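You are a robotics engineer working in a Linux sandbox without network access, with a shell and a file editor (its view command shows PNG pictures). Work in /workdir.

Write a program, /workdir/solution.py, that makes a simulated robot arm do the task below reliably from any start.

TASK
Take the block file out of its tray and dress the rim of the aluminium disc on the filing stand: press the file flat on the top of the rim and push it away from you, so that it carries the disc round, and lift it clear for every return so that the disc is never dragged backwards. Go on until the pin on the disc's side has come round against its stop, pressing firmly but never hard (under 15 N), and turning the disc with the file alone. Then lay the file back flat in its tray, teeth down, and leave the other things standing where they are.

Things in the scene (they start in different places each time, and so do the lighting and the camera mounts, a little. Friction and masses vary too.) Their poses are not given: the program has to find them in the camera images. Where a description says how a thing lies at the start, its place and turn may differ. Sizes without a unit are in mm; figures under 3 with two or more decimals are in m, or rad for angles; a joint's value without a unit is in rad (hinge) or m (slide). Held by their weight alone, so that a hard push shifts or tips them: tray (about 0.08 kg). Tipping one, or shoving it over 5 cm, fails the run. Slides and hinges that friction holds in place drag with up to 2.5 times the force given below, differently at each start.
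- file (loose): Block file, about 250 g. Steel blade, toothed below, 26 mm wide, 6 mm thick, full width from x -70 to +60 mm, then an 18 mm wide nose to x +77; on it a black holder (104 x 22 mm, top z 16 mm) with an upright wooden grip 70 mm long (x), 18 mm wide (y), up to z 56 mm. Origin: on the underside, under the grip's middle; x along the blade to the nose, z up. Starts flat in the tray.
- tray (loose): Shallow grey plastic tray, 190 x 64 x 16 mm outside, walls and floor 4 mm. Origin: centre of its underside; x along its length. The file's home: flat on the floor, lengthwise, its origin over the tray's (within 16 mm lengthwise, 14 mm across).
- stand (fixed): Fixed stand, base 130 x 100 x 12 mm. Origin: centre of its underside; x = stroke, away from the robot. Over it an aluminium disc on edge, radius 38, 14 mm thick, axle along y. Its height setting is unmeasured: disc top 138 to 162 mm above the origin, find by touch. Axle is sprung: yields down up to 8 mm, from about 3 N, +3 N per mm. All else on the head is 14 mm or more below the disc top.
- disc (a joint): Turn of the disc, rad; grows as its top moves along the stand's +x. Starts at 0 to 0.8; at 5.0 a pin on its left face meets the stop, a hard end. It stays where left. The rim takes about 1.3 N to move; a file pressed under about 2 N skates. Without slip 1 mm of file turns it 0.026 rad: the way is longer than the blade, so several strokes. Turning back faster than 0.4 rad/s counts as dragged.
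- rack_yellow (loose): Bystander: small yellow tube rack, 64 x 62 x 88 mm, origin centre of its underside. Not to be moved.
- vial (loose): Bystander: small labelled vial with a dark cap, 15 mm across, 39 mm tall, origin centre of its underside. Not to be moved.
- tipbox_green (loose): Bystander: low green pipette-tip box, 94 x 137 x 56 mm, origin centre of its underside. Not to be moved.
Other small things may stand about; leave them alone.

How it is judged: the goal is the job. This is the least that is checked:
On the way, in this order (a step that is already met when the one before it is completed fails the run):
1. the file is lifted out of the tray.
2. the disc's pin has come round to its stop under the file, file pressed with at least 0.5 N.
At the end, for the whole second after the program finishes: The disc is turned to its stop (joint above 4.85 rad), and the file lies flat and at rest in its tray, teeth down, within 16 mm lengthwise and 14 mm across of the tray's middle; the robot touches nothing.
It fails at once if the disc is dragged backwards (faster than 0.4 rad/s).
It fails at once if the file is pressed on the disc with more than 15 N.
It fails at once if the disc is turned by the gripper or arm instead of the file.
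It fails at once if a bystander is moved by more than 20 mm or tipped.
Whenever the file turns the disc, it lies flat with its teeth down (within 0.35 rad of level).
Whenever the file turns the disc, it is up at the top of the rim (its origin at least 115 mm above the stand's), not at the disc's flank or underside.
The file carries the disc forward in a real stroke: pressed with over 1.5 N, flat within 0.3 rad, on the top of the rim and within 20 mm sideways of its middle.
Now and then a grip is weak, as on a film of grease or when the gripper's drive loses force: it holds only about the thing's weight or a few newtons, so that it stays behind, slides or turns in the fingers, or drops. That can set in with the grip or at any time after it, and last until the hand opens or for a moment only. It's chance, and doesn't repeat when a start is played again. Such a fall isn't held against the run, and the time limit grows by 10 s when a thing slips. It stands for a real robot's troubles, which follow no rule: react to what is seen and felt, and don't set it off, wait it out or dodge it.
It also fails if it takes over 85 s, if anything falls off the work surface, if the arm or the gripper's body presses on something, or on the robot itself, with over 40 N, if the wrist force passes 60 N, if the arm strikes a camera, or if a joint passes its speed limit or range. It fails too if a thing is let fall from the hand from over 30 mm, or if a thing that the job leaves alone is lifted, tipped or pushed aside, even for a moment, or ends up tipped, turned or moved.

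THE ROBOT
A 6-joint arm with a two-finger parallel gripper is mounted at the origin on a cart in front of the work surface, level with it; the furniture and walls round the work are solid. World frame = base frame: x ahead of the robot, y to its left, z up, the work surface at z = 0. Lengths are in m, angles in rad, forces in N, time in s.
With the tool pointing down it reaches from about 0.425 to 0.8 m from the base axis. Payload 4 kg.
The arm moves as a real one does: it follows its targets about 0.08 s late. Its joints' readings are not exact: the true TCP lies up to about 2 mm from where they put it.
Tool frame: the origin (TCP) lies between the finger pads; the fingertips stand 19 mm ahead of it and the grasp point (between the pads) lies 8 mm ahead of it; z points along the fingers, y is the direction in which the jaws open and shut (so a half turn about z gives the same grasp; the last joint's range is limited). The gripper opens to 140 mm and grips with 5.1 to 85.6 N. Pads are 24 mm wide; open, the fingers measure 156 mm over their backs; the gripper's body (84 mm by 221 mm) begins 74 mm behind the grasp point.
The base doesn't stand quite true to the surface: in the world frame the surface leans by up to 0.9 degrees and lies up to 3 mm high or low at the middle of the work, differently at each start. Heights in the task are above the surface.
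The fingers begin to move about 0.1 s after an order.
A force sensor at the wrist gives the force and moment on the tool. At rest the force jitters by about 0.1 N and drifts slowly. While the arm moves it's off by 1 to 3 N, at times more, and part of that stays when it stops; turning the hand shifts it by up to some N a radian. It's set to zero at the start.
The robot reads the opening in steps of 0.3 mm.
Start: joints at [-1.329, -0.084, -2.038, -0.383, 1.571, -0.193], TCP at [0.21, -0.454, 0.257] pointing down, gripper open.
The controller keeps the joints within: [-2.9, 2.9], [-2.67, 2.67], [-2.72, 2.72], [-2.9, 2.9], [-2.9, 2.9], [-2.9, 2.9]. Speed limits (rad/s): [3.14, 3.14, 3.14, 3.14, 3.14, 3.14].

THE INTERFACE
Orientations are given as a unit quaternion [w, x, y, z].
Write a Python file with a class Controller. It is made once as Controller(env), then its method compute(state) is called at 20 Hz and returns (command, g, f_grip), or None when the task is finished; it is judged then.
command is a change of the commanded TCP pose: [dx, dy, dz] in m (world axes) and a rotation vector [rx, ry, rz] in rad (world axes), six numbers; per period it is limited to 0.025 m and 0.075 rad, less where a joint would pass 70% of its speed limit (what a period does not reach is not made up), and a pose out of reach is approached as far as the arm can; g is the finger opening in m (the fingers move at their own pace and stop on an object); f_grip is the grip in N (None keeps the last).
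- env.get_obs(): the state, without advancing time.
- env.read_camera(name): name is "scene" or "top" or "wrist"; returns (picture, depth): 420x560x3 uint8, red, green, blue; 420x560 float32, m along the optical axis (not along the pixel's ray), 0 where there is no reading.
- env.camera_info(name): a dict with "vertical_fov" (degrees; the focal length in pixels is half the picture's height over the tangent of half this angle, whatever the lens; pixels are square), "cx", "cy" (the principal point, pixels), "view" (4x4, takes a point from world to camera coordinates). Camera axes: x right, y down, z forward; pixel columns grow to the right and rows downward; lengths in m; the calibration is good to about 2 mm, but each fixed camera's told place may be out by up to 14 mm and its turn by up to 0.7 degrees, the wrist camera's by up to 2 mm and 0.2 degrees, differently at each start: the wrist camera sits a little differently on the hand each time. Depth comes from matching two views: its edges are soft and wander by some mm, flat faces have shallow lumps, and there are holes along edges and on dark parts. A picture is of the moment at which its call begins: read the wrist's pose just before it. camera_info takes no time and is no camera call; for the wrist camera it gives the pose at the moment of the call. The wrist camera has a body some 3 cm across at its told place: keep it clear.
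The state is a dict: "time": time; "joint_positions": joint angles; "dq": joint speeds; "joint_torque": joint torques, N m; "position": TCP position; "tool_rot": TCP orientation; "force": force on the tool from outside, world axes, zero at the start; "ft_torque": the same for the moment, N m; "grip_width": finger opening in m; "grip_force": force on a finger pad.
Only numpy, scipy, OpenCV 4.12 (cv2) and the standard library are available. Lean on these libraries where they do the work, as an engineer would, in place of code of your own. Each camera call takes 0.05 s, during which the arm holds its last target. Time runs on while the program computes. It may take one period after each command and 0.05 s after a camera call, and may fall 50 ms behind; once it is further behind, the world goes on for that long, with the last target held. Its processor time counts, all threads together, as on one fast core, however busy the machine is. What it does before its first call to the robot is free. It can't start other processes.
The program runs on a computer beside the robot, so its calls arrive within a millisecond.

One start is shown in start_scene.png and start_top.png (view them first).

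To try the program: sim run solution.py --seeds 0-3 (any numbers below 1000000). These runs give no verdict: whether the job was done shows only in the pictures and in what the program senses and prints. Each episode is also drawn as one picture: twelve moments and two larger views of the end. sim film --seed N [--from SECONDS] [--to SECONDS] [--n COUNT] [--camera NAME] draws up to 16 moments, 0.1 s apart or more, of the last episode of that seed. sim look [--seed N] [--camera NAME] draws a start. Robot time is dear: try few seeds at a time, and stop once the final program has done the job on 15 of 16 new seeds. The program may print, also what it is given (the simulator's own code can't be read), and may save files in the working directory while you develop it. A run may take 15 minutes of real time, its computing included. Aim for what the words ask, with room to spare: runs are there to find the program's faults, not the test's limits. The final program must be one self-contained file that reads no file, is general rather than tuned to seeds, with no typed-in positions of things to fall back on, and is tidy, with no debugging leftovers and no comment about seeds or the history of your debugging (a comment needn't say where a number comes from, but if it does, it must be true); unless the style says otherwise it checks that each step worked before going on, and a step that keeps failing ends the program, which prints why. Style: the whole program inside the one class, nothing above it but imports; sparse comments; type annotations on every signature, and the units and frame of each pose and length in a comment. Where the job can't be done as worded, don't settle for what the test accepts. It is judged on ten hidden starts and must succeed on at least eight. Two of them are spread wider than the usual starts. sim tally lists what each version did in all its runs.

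View /workdir/start_scene.png

View /workdir/start_top.png

```bash
cd /workdir; ls -la; sim --help; sim run --help; sim look --help; sim film --help; nproc; python3 -c "import matplotlib; print(matplotlib.__version__)"
```

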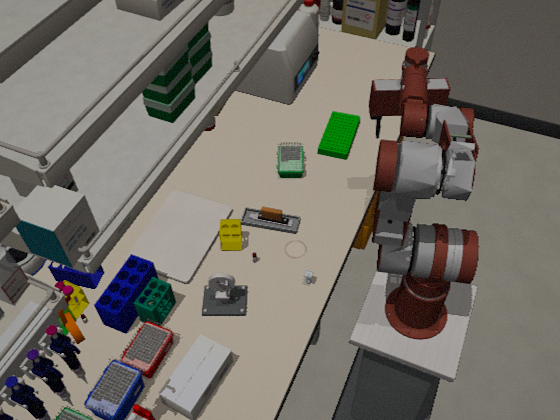

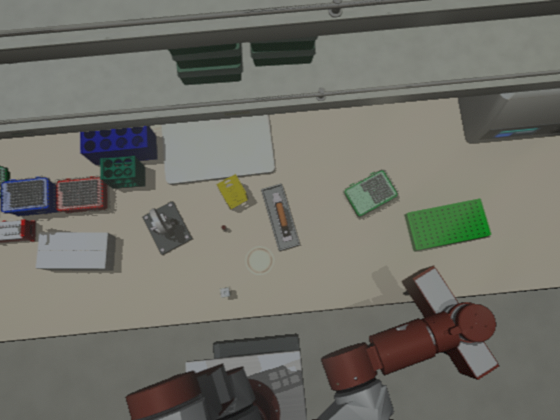

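```text
total 672
drwxr-xr-x  3 agent agent   4096 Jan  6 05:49 .
drwxr-xr-x 23 root  root    4096 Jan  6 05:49 ..
drwxr-xr-x  2 agent agent   4096 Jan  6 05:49 pics
-rw-r--r--  1 agent agent 412791 Jan  1  1970 start_scene.png
-rw-r--r--  1 agent agent 261451 Jan  1  1970 start_top.png
usage: sim [-h] {run,look,film,tally} ...

positional arguments:
  {run,look,film,tally}

options:
  -h, --help            show this help message and exit
usage: sim run [-h] [--seeds SEEDS] [--film] program

positional arguments:
  program

options:
  -h, --help     show this help message and exit
  --seeds SEEDS
  --film
usage: sim look [-h] [--seed SEED] [--camera CAMERA]

options:
  -h, --help       show this help message and exit
  --seed SEED
  --camera CAMERA
usage: sim film [-h] [--seed SEED] [--from START] [--to STOP] [--n N]
                [--camera CAMERA]

options:
  -h, --help       show this help message and exit
  --seed SEED
  --from START
  --to STOP
  --n N
  --camera CAMERA
4
Traceback (most recent call last):
  File "<string>", line 1, in <module>
    import matplotlib; print(matplotlib.__version__)
    ^^^^^^^^^^^^^^^^^
ModuleNotFoundError: No module named 'matplotlib'
```

```bash
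cd /workdir; for s in 1 2 3 4 5 6; do sim look --seed $s --camera top; done; sim look --seed 1 --camera wrist; ls pics; python3 -c "import cv2,scipy,sys;print(cv2.__version__,scipy.__version__,sys.version)"
```

```text
picture: /workdir/pics/look_1.png
picture: /workdir/pics/look_2.png
picture: /workdir/pics/look_3.png
picture: /workdir/pics/look_4.png
picture: /workdir/pics/look_5.png
picture: /workdir/pics/look_6.png
picture: /workdir/pics/look_7.png
look_1.png
look_2.png
look_3.png
look_4.png
look_5.png
look_6.png
look_7.png
4.12.0 1.16.1 3.13.15 (main, Aug  5 2026, 12:25:43) [GCC 15.3.0]
```

```bash
cd /workdir; python3 -c "
import cv2,numpy as np
im=[cv2.imread(f'pics/look_{i}.png') for i in range(1,8)]
print([i.shape for i in im])
cv2.imwrite('m.png',np.vstack([np.hstack(im[:3]),np.hstack(im[3:6])]))"
```

View /workdir/m.png

View /workdir/pics/look_7.png

```text
[(420, 560, 3), (420, 560, 3), (420, 560, 3), (420, 560, 3), (420, 560, 3), (420, 560, 3), (420, 560, 3)]
```

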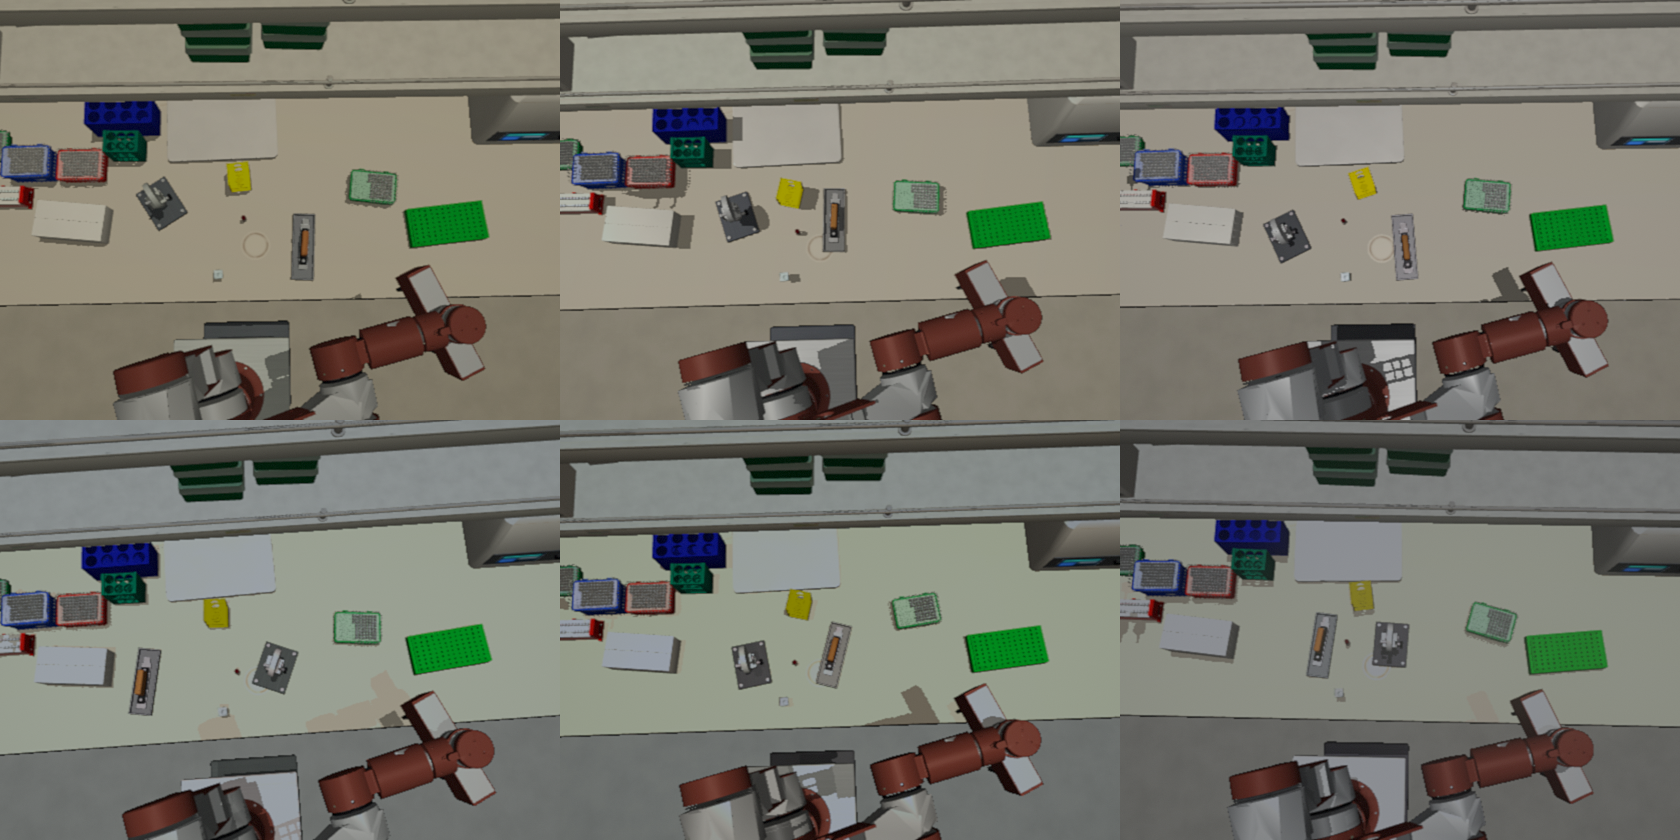

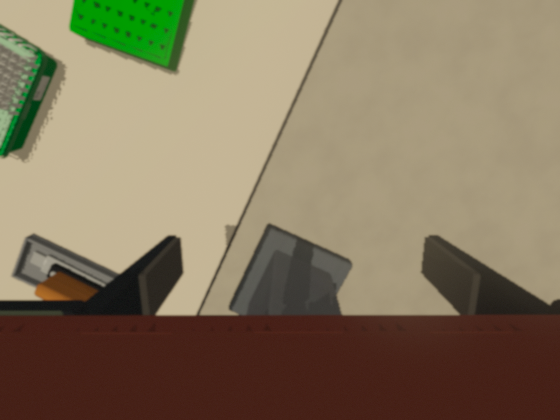

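```bash
cd /workdir; mkdir -p d; cat > p0.py <<'E'
import numpy as np, pickle, time, os
class Controller:
    def __init__(s, env):
        s.env=env
    def compute(s, st):
        np.set_printoptions(precision=4,suppress=True)
        print(st)
        out={'st':st}
        for n in ['top','scene','wrist']:
            i=s.env.camera_info(n); print(n,i)
            out[n]=(i,)+tuple(s.env.read_camera(n))
        k=len([f for f in os.listdir('d') if f.startswith('p0')])
        pickle.dump(out,open(f'd/p0_{k}.pkl','wb'))
        return None
E
sim run p0.py --seeds 1-1; sim run p0.py --seeds 2-7 | grep -i seed; ls d
```

```text
seed 1: ran (1.45 s)
  peaks (forces smoothed over 0.04 s; joint_speed as a share of its limit): {'wrist_N': 0.07, 'joint_speed': 0.0}
  printed:
    {'time': 0.0, 'joint_positions': array([-1.3296, -0.0838, -2.038 , -0.3785,  1.5707, -0.1925]), 'dq': array([-0.0012,  0.0001, -0.0003,  0.0001,  0.0006,  0.0008]), 'joint_torque': array([  0.3093, -25.8972,  27.7616,  -6.1782,   0.068 ,   0.0457]), 'position': array([ 0.2098, -0.4526,  0.2564]), 'tool_rot': array([-0.0017,  0.8427, -0.5384, -0.0018]), 'force': array([0., 0., 0.]), 'ft_torque': array([0.0055, 0.0037, 0.0021]), 'grip_force': 0.0, 'grip_width': 0.140432}
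    top {'vertical_fov': 47.01354477959808, 'cx': 280.2056283182176, 'cy': 214.49517460582464, 'view': array([[-0.0188, -0.9998, -0.0007, -0.1171],
           [-0.9868,  0.0186, -0.1608,  0.4824],
           [ 0.1608, -0.0023, -0.987 ,  1.3206],
           [ 0.    ,  0.    ,  0.    ,  1.    ]])}
    scene {'vertical_fov': 40.94873390850736, 'cx': 278.085357536907, 'cy': 203.6950277524393, 'view': array([[-0.9034, -0.4287,  0.0056,  0.429 ],
           [-0.3344,  0.6962, -0.6352,  0.3075],
           [ 0.2684, -0.5757, -0.7723,  1.6186],
           [ 0.    ,  0.    ,  0.    ,  1.    ]])}
    wrist {'vertical_fov': 65.0714397083718, 'cx': 283.038441921352, 'cy': 207.39482889664043, 'view': array([[-0.908 , -0.419 ,  0.0002,  0.0128],
           [-0.4059,  0.8796,  0.248 ,  0.4507],
           [-0.1041,  0.2251, -0.9688,  0.5477],
           [ 0.    ,  0.    ,  0.    ,  1.    ]])}
1 run
seed 2: ran (1.45 s)
seed 3: ran (1.45 s)
seed 4: ran (1.45 s)
seed 5: ran (1.45 s)
seed 6: ran (1.45 s)
seed 7: ran (1.45 s)
p0_0.pkl
p0_1.pkl
p0_2.pkl
p0_3.pkl
p0_4.pkl
p0_5.pkl
p0_6.pkl
```

```bash
cd /workdir; cat > u.py <<'E'
import numpy as np, cv2, pickle
from scipy.spatial.transform import Rotation as Rot
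np.set_printoptions(precision=4,suppress=True,linewidth=160)
def cloud(i,d):
    f=210/np.tan(np.radians(i['vertical_fov'])/2)
    v,u=np.mgrid[:420,:560]
    P=np.dstack([(u-i['cx'])/f*d,(v-i['cy'])/f*d,d])
    T=np.linalg.inv(i['view'])
    return P@T[:3,:3].T+T[:3,3]
def col(z,lo,hi,ok):
    c=cv2.applyColorMap(np.clip((z-lo)/(hi-lo)*255,0,255).astype(np.uint8),cv2.COLORMAP_TURBO); c[~ok]=0; return c
E
python3 -c "
from u import *
ims=[]
for k in [0,3]:
  o=pickle.load(open(f'd/p0_{k}.pkl','rb'))
  i,c,d=o['top'];P=cloud(i,d)
  a=np.hstack([c[80:320,60:440,::-1],col(P[...,2],-.02,.17,d>0)[80:320,60:440]])
  ims.append(cv2.resize(a,None,fx=2.4,fy=2.4,interpolation=0))
  st=o['st'];R=Rot.from_quat(st['tool_rot'],scalar_first=True).as_matrix()
  T=np.linalg.inv(o['wrist'][0]['view']);print(R.T@T[:3,:3],R.T@(T[:3,3]-st['position']));print(R)
  for n in ['top','scene']:print(np.linalg.inv(o[n][0]['view'])[:3,3])
  for uv in [(160,200),(303,245),(100,100),(400,100),(250,300),(280,90),(280,60),(70,220),(120,145),(370,185)]:print(uv,P[uv[1],uv[0]])
cv2.imwrite('m.png',np.vstack(ims))
"
```

View /workdir/m.png

```text
[[-0.0013 -0.9699 -0.2433]
 [ 1.     -0.0016  0.0007]
 [-0.001  -0.2433  0.9699]] [ 0.0728 -0.012  -0.1628]
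[[ 0.4202 -0.9074 -0.0012]
 [-0.9074 -0.4202  0.0047]
 [-0.0048 -0.0009 -1.    ]]
[ 0.2614 -0.1231  1.3809]
[0.0559 0.9017 1.443 ]
(160, 200) [0.5199 0.2028 0.0803]
(303, 245) [ 0.3921 -0.1878  0.0458]
(100, 100) [0.6473 0.2288 0.47  ]
(400, 100) [ 0.8274 -0.4927  0.0043]
(250, 300) [ 0.2614 -0.1231  1.3809]
(280, 90) [ 0.6482 -0.1293  0.5002]
(280, 60) [ 0.7097 -0.1305  0.5011]
(70, 220) [0.4713 0.4535 0.0654]
(120, 145) [0.6885 0.3285 0.0494]
(370, 185) [ 0.561  -0.3838  0.0356]
[[-0.0014 -0.9699 -0.2433]
 [ 1.     -0.0016  0.0007]
 [-0.001  -0.2433  0.9699]] [ 0.0728 -0.012  -0.1628]
[[ 0.4203 -0.9074 -0.0012]
 [-0.9074 -0.4203  0.0048]
 [-0.0048 -0.0009 -1.    ]]
[ 0.2602 -0.1236  1.3762]
[0.0419 0.9116 1.4715]
(160, 200) [ 0.601   0.2106 -0.0158]
(303, 245) [ 0.4337 -0.1988 -0.0142]
(100, 100) [0.6863 0.199  0.493 ]
(400, 100) [ 0.6409 -0.3866  0.4881]
(250, 300) [ 0.2893 -0.0352 -0.0116]
(280, 90) [ 0.6766 -0.1533  0.4974]
(280, 60) [ 0.2602 -0.1236  1.3762]
(70, 220) [ 0.5627  0.4773 -0.0186]
(120, 145) [0.7494 0.2983 0.0693]
(370, 185) [ 0.5963 -0.4129 -0.0149]
```

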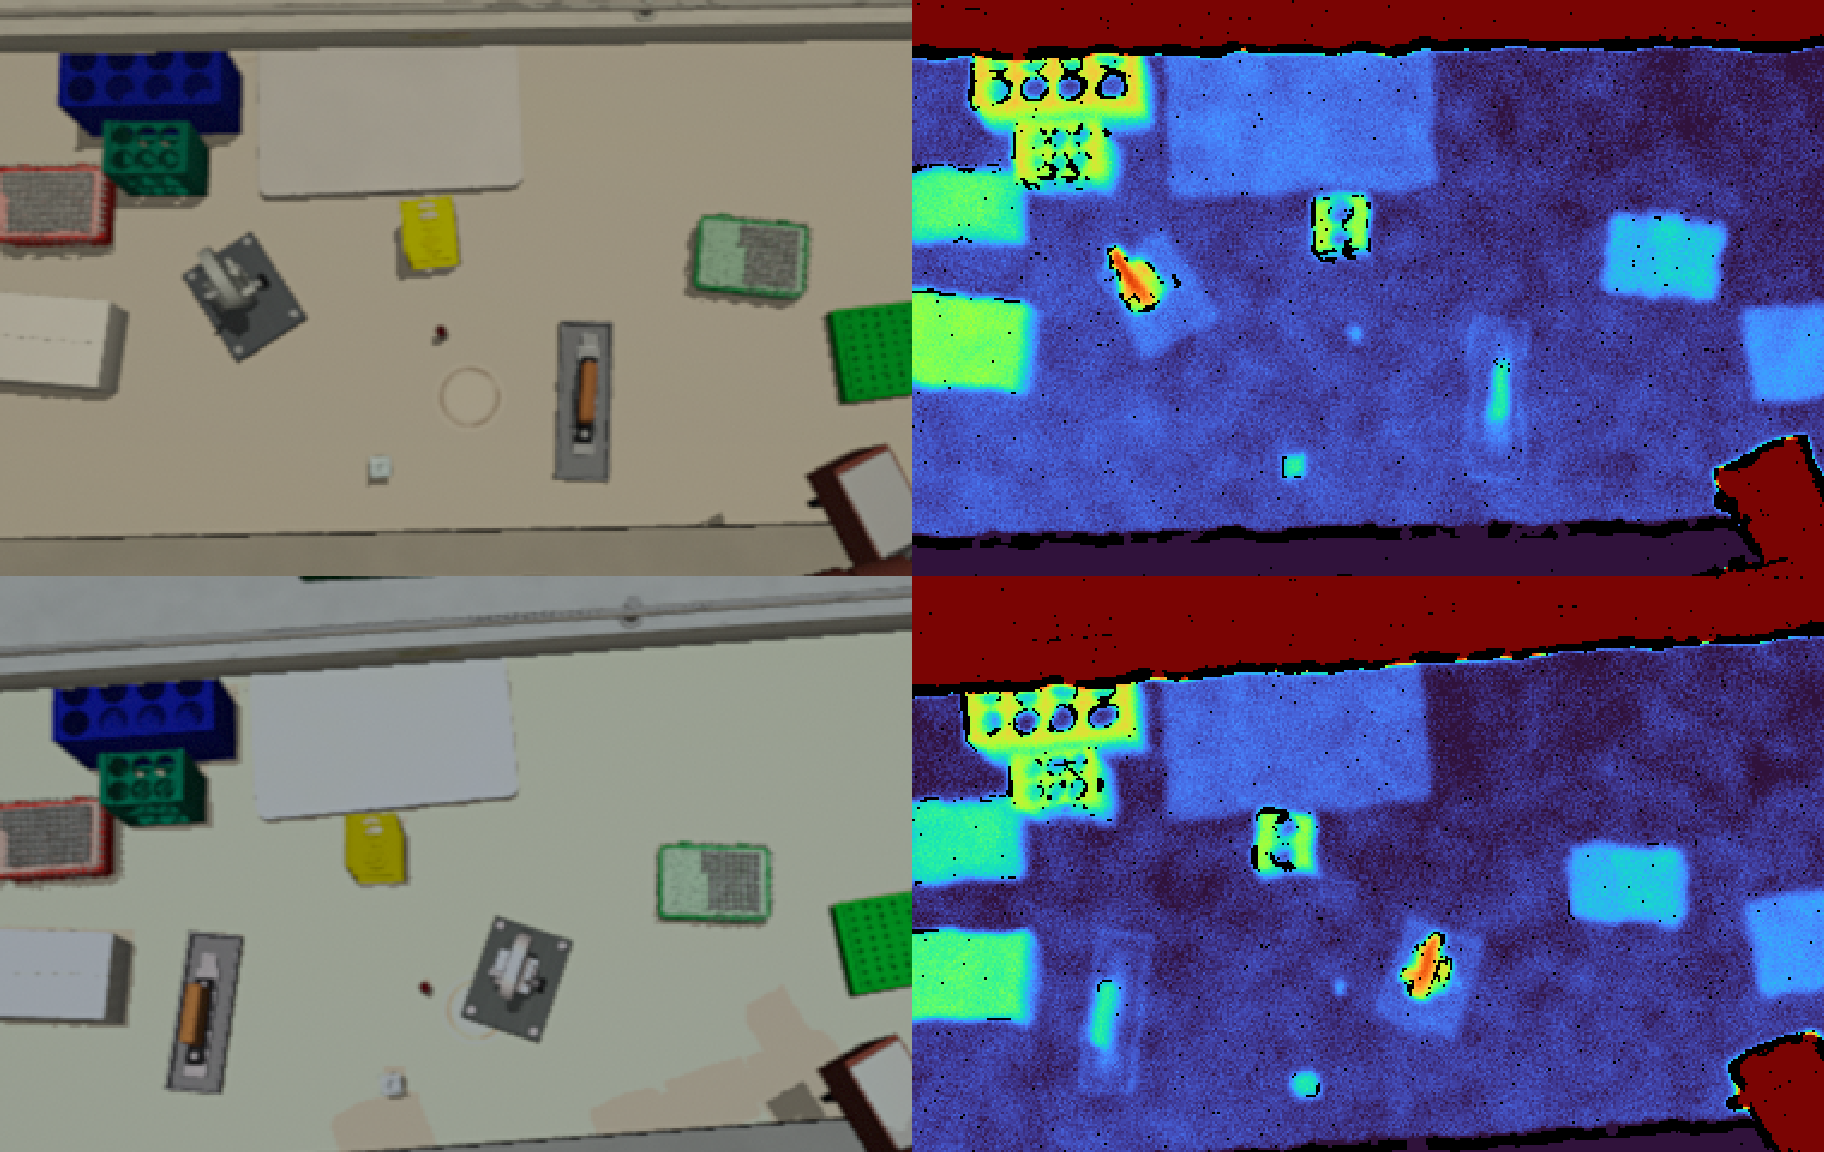

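```bash
cd /workdir; python3 -c "
from u import *
o=pickle.load(open(f'd/p0_0.pkl','rb'))
im=np.zeros((800,1600,3),np.uint8)
for n in ['top','scene']:
  i,c,d=o[n];P=cloud(i,d)[d>0];c=c[d>0]
  m=(P[:,0]>.3)&(abs(P[:,1])<.4)
  for p,k in zip(P[m],c[m]):
    u,v=int((p[0]-.2)*1000),int(750-p[2]*1000)
    if 0<=u<800 and 0<=v<800: im[v,u]=k[::-1]//2+100
  r=P[:,0]*.42-P[:,1]*.907; t=P[:,0]*.907+P[:,1]*.42
  m=(abs(t)<.2)&(P[:,2]>.1)
  for a,p,k in zip(r[m],P[m],c[m]):
    u,v=int(a*1000+900),int(750-p[2]*1000)
    if 800<=u<1600 and 0<=v<800: im[v,u]=k[::-1]//2+100
for v in range(50,800,100): im[v]=60
for u in range(0,1600,100): im[:,u]=60
cv2.imwrite('m.png',im)
for k in range(7):
  o=pickle.load(open(f'd/p0_{k}.pkl','rb'))
  i,c,d=o['top'];P=cloud(i,d)
  m=(d>0)&(P[...,0]>.35)&(P[...,0]<.8)&(abs(P[...,1])<.35)&(P[...,2]>.12)&(P[...,2]<.2)
  print(np.median(P[m],0),m.sum())
  m=(d>0)&(P[...,0]>.45)&(abs(P[...,1])<.35)&(P[...,2]>.4)
  print('shelf',np.percentile(P[m][:,0],.5))
  h=cv2.cvtColor(c,cv2.COLOR_RGB2HSV)
  m=(d>0)&(P[...,0]>.3)&(abs(P[...,1])<.4)&(P[...,2]>.02)&(P[...,2]<.08)&(h[...,0]>7)&(h[...,0]<19)&(h[...,1]>130)
  print(' file',np.median(P[m],0),m.sum(),np.median(h[m],0))
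"
```

View /workdir/m.png

```text
[0.5255 0.2178 0.1316] 100
shelf 0.6448387759832068
 file [ 0.3976 -0.1906  0.043 ] 149 [ 13. 176. 125.]
[0.5296 0.1755 0.1345] 300
shelf 0.6529318651668442
 file [ 0.5056 -0.1124  0.0582] 138 [ 15. 169. 129.]
[0.4547 0.1931 0.1316] 152
shelf 0.6369389486553799
 file [ 0.4074 -0.1507  0.0511] 136 [ 14. 162. 118.]
[ 0.4405 -0.1149  0.1279] 91
shelf 0.6435630286247216
 file [0.4162 0.258  0.0423] 216 [ 14.  164.  123.5]
[0.4432 0.1233 0.1322] 131
shelf 0.643535049174469
 file [ 0.468  -0.114   0.0476] 137 [ 14. 175. 123.]
[ 0.4724 -0.1146  0.1444] 137
shelf 0.649658897607482
 file [0.4725 0.0885 0.0612] 93 [ 15. 138. 130.]
[0.7489 0.1702 0.1277] 288
shelf 0.6351191884973701
 file [0.4496 0.0323 0.0586] 169 [ 14. 173.  99.]
```

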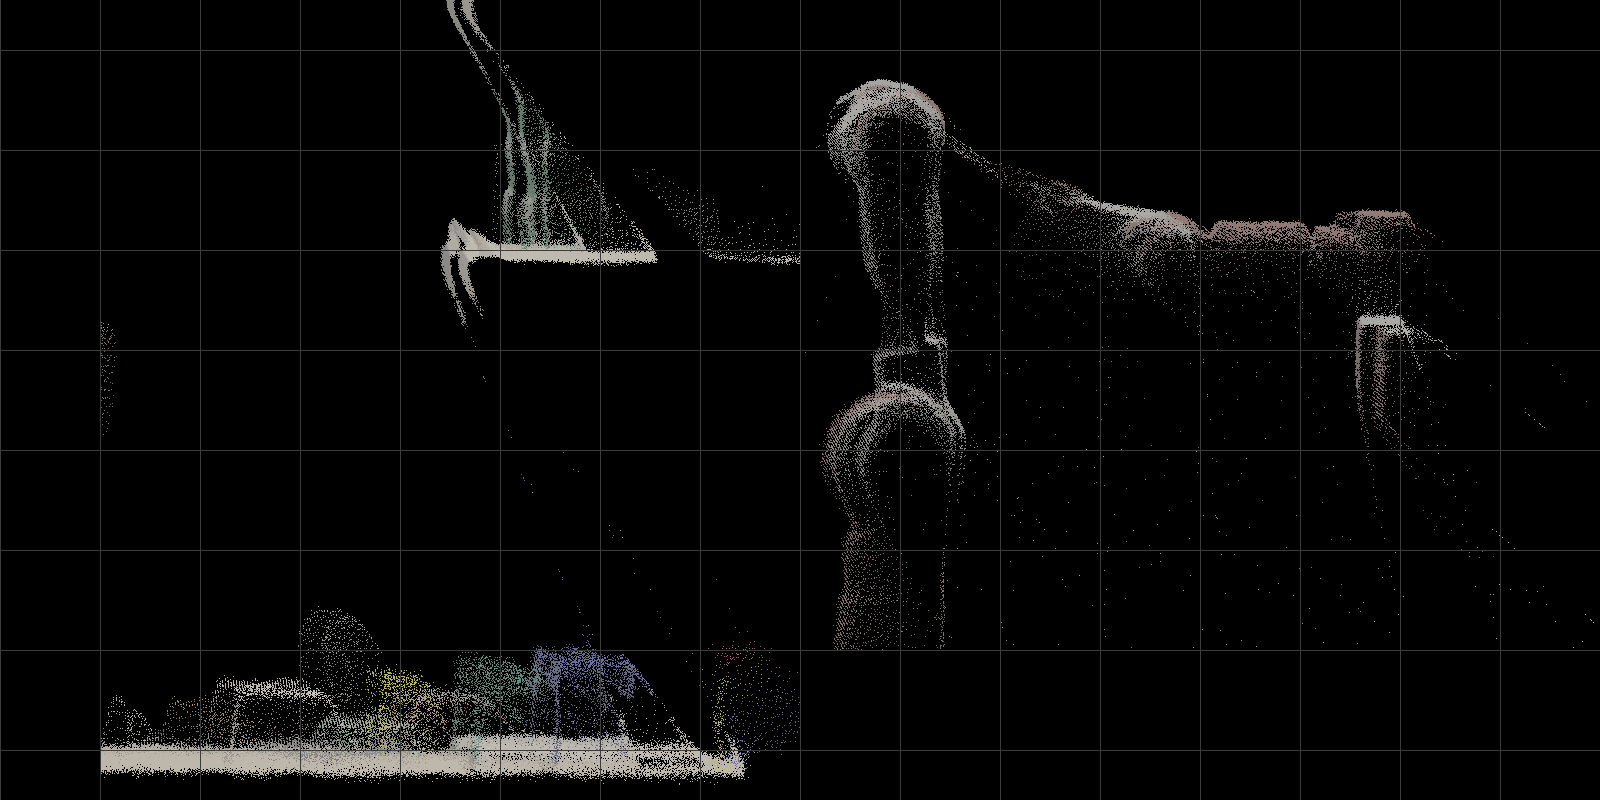

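```bash
cd /workdir; cat > p1.py <<'E'
import numpy as np, pickle, os, cv2
from scipy.spatial.transform import Rotation as Rot
from scipy import ndimage as ndi
def cloud(i,d):
    f=210/np.tan(np.radians(i['vertical_fov'])/2)
    v,u=np.mgrid[:420,:560]
    P=np.dstack([(u-i['cx'])/f*d,(v-i['cy'])/f*d,d])
    T=np.linalg.inv(i['view'])
    return P@T[:3,:3].T+T[:3,3]
class Controller:
    def __init__(s, env):
        s.env=env; s.gen=s.main(); s.out=[]; s.g=.14
        np.set_printoptions(precision=4,suppress=True)
    def compute(s, st):
        s.st=st
        return next(s.gen,None)
    def move(s,p,yaw,T):
        R=Rot.from_euler('z',yaw)*Rot.from_euler('x',np.pi)
        p0,R0=s.p.copy(),s.R; rv=(R*R0.inv()).as_rotvec(); n=int(T*20)
        for k in range(1,n+1):
            a=k/n; a=a*a*(3-2*a)
            q=p0+a*(p-p0); Q=Rot.from_rotvec(a*rv)*R0
            c=np.r_[q-s.p,(Q*s.R.inv()).as_rotvec()]; s.p,s.R=q,Q
            yield c,s.g,None
        for k in range(8): yield np.zeros(6),s.g,None
        print(s.st['time'],p,s.st['position'],s.st['joint_positions'],s.st['force'],s.st['ft_torque'])
    def snap(s):
        st=s.env.get_obs();i=s.env.camera_info('wrist'); s.out.append((st,i)+tuple(s.env.read_camera('wrist')))
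    def main(s):
        s.p=np.array(s.st['position']); s.R=Rot.from_quat(s.st['tool_rot'],scalar_first=True)
        i=s.env.camera_info('top');c,d=s.env.read_camera('top');P=cloud(i,d)
        m=(d>0)&(P[...,0]>.35)&(P[...,0]<.62)&(abs(P[...,1])<.35)&(P[...,2]>.12)&(P[...,2]<.2)
        S=np.median(P[m],0)
        h=cv2.cvtColor(c,cv2.COLOR_RGB2HSV)
        m=(d>0)&(P[...,0]>.3)&(abs(P[...,1])<.4)&(P[...,2]>.02)&(P[...,2]<.08)&(h[...,0]>7)&(h[...,0]<19)&(h[...,1]>130)
        F=np.median(P[m],0)
        yield from s.move(np.r_[.45,-.2,.25],-.3,2)
        yield from s.move(np.r_[S[:2],.24],0,2); s.snap()
        yield from s.move(np.r_[S[:2],.2],0,1); s.snap()
        yield from s.move(np.r_[S[0]-.03,S[1]+.06,.2],0,1); s.snap()
        yield from s.move(np.r_[F[:2],.22],0,2); s.snap()
        yield from s.move(np.r_[F[:2],.13],0,1); s.snap()
        yield from s.move(np.r_[F[:2],.09],0,1); s.snap()
        k=len([f for f in os.listdir('d') if f.startswith('p1')])
        pickle.dump(s.out,open(f'd/p1_{k}.pkl','wb'))
E
sim run p1.py --seeds 1-1;sim run p1.py --seeds 4-4; cat > v.py <<'E'
from u import *
import sys
o=pickle.load(open(sys.argv[1],'rb'))
ims=[np.vstack([c[...,::-1],col(cloud(i,d)[...,2],-.01,.17 if k<3 else .07,d>0)]) for k,(st,i,c,d) in enumerate(o)]
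cv2.imwrite('m.png',np.vstack([np.hstack(ims[:3]),np.hstack(ims[3:6])]))
E
python3 v.py d/p1_0.pkl
```

View /workdir/m.png

```text
seed 1: ran (14.45 s)
  peaks (forces smoothed over 0.04 s; joint_speed as a share of its limit): {'wrist_N': 1.17, 'joint_speed': 0.26}
  printed:
    2.45 [ 0.45 -0.2   0.25] [ 0.4503 -0.201   0.2512] [-0.6155 -0.1008 -2.0788 -0.4123  1.5716 -0.3157] [ 0.1096  0.5253 -0.2048] [0.01   0.013  0.0096]
    4.85 [0.5229 0.2166 0.24  ] [0.5231 0.2154 0.2409] [ 0.2216  0.1466 -1.8606 -0.4405  1.5686  0.2215] [ 0.4273  0.6987 -0.0838] [0.0199 0.0008 0.0128]
    6.3 [0.5229 0.2166 0.2   ] [0.5233 0.2154 0.2011] [ 0.2215  0.2111 -1.9286 -0.5734  1.5688  0.2215] [-0.0621  0.7593 -0.2307] [ 0.0188 -0.0004  0.0175]
    7.75 [0.4929 0.2766 0.2   ] [0.4932 0.2756 0.2013] [ 0.3404  0.2083 -1.9317 -0.5739  1.5683  0.3402] [0.1663 0.3791 0.4306] [ 0.0289 -0.0008  0.015 ]
    10.2 [ 0.3976 -0.1906  0.22  ] [ 0.3978 -0.1916  0.2212] [-0.6685 -0.2348 -2.294  -0.4926  1.5732 -0.6687] [0.2962 0.4743 0.1135] [0.0176 0.0036 0.0098]
    11.65 [ 0.3976 -0.1906  0.13  ] [ 0.3981 -0.1918  0.1313] [-0.6685  0.0283 -2.4436 -0.9058  1.5732 -0.6687] [ 0.481   0.4708 -0.0112] [0.0102 0.0048 0.0063]
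    13.1 [ 0.3976 -0.1906  0.09  ] [ 0.398  -0.1917  0.091 ] [-0.6684  0.1984 -2.4762 -1.1079  1.5732 -0.6687] [0.3776 0.6623 0.2253] [ 0.0271 -0.0018  0.0098]
seed 1 drawn, picture: /workdir/pics/film_8_1.png
1 run
seed 4: ran (14.45 s)
  peaks (forces smoothed over 0.04 s; joint_speed as a share of its limit): {'wrist_N': 1.2, 'joint_speed': 0.18}
  printed:
    2.45 [ 0.45 -0.2   0.25] [ 0.4503 -0.201   0.2512] [-0.6155 -0.1008 -2.0788 -0.4123  1.5716 -0.3157] [ 0.1894 -0.0677  0.3377] [0.0054 0.0051 0.0082]
    4.85 [ 0.4322 -0.1161  0.24  ] [ 0.4325 -0.1173  0.2412] [-0.4807 -0.2458 -2.2312 -0.4194  1.5722 -0.4807] [ 0.7013 -0.1576  0.0386] [ 0.0127 -0.0186  0.0105]
    6.3 [ 0.4322 -0.1161  0.2   ] [ 0.4325 -0.1173  0.2011] [-0.4807 -0.1663 -2.3163 -0.5837  1.5723 -0.4807] [ 0.5864  0.0138 -0.0924] [ 0.0169 -0.0094 -0.0017]
    7.75 [ 0.4022 -0.0561  0.2   ] [ 0.4026 -0.0572  0.2013] [-0.3793 -0.3328 -2.4337 -0.5354  1.5716 -0.3794] [ 0.7911  0.0585 -0.4081] [ 0.0212 -0.0188  0.0103]
    10.2 [0.4162 0.258  0.22  ] [0.4164 0.2567 0.2209] [ 0.357  -0.063  -2.1519 -0.522   1.568   0.357 ] [ 0.6958  0.0194 -0.0409] [ 0.0101 -0.0278  0.0062]
    11.65 [0.4162 0.258  0.13  ] [0.4167 0.2569 0.1313] [ 0.3571  0.1674 -2.2827 -0.8838  1.5681  0.357 ] [ 0.5157  0.0302 -0.0995] [ 0.034  -0.0066  0.0038]
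    13.1 [0.4162 0.258  0.09  ] [0.4165 0.2568 0.091 ] [ 0.3571  0.3068 -2.3102 -1.0503  1.5683  0.357 ] [0.4335 0.0443 0.0112] [ 0.0162 -0.006   0.0057]
seed 4 drawn, picture: /workdir/pics/film_9_4.png
1 run
```

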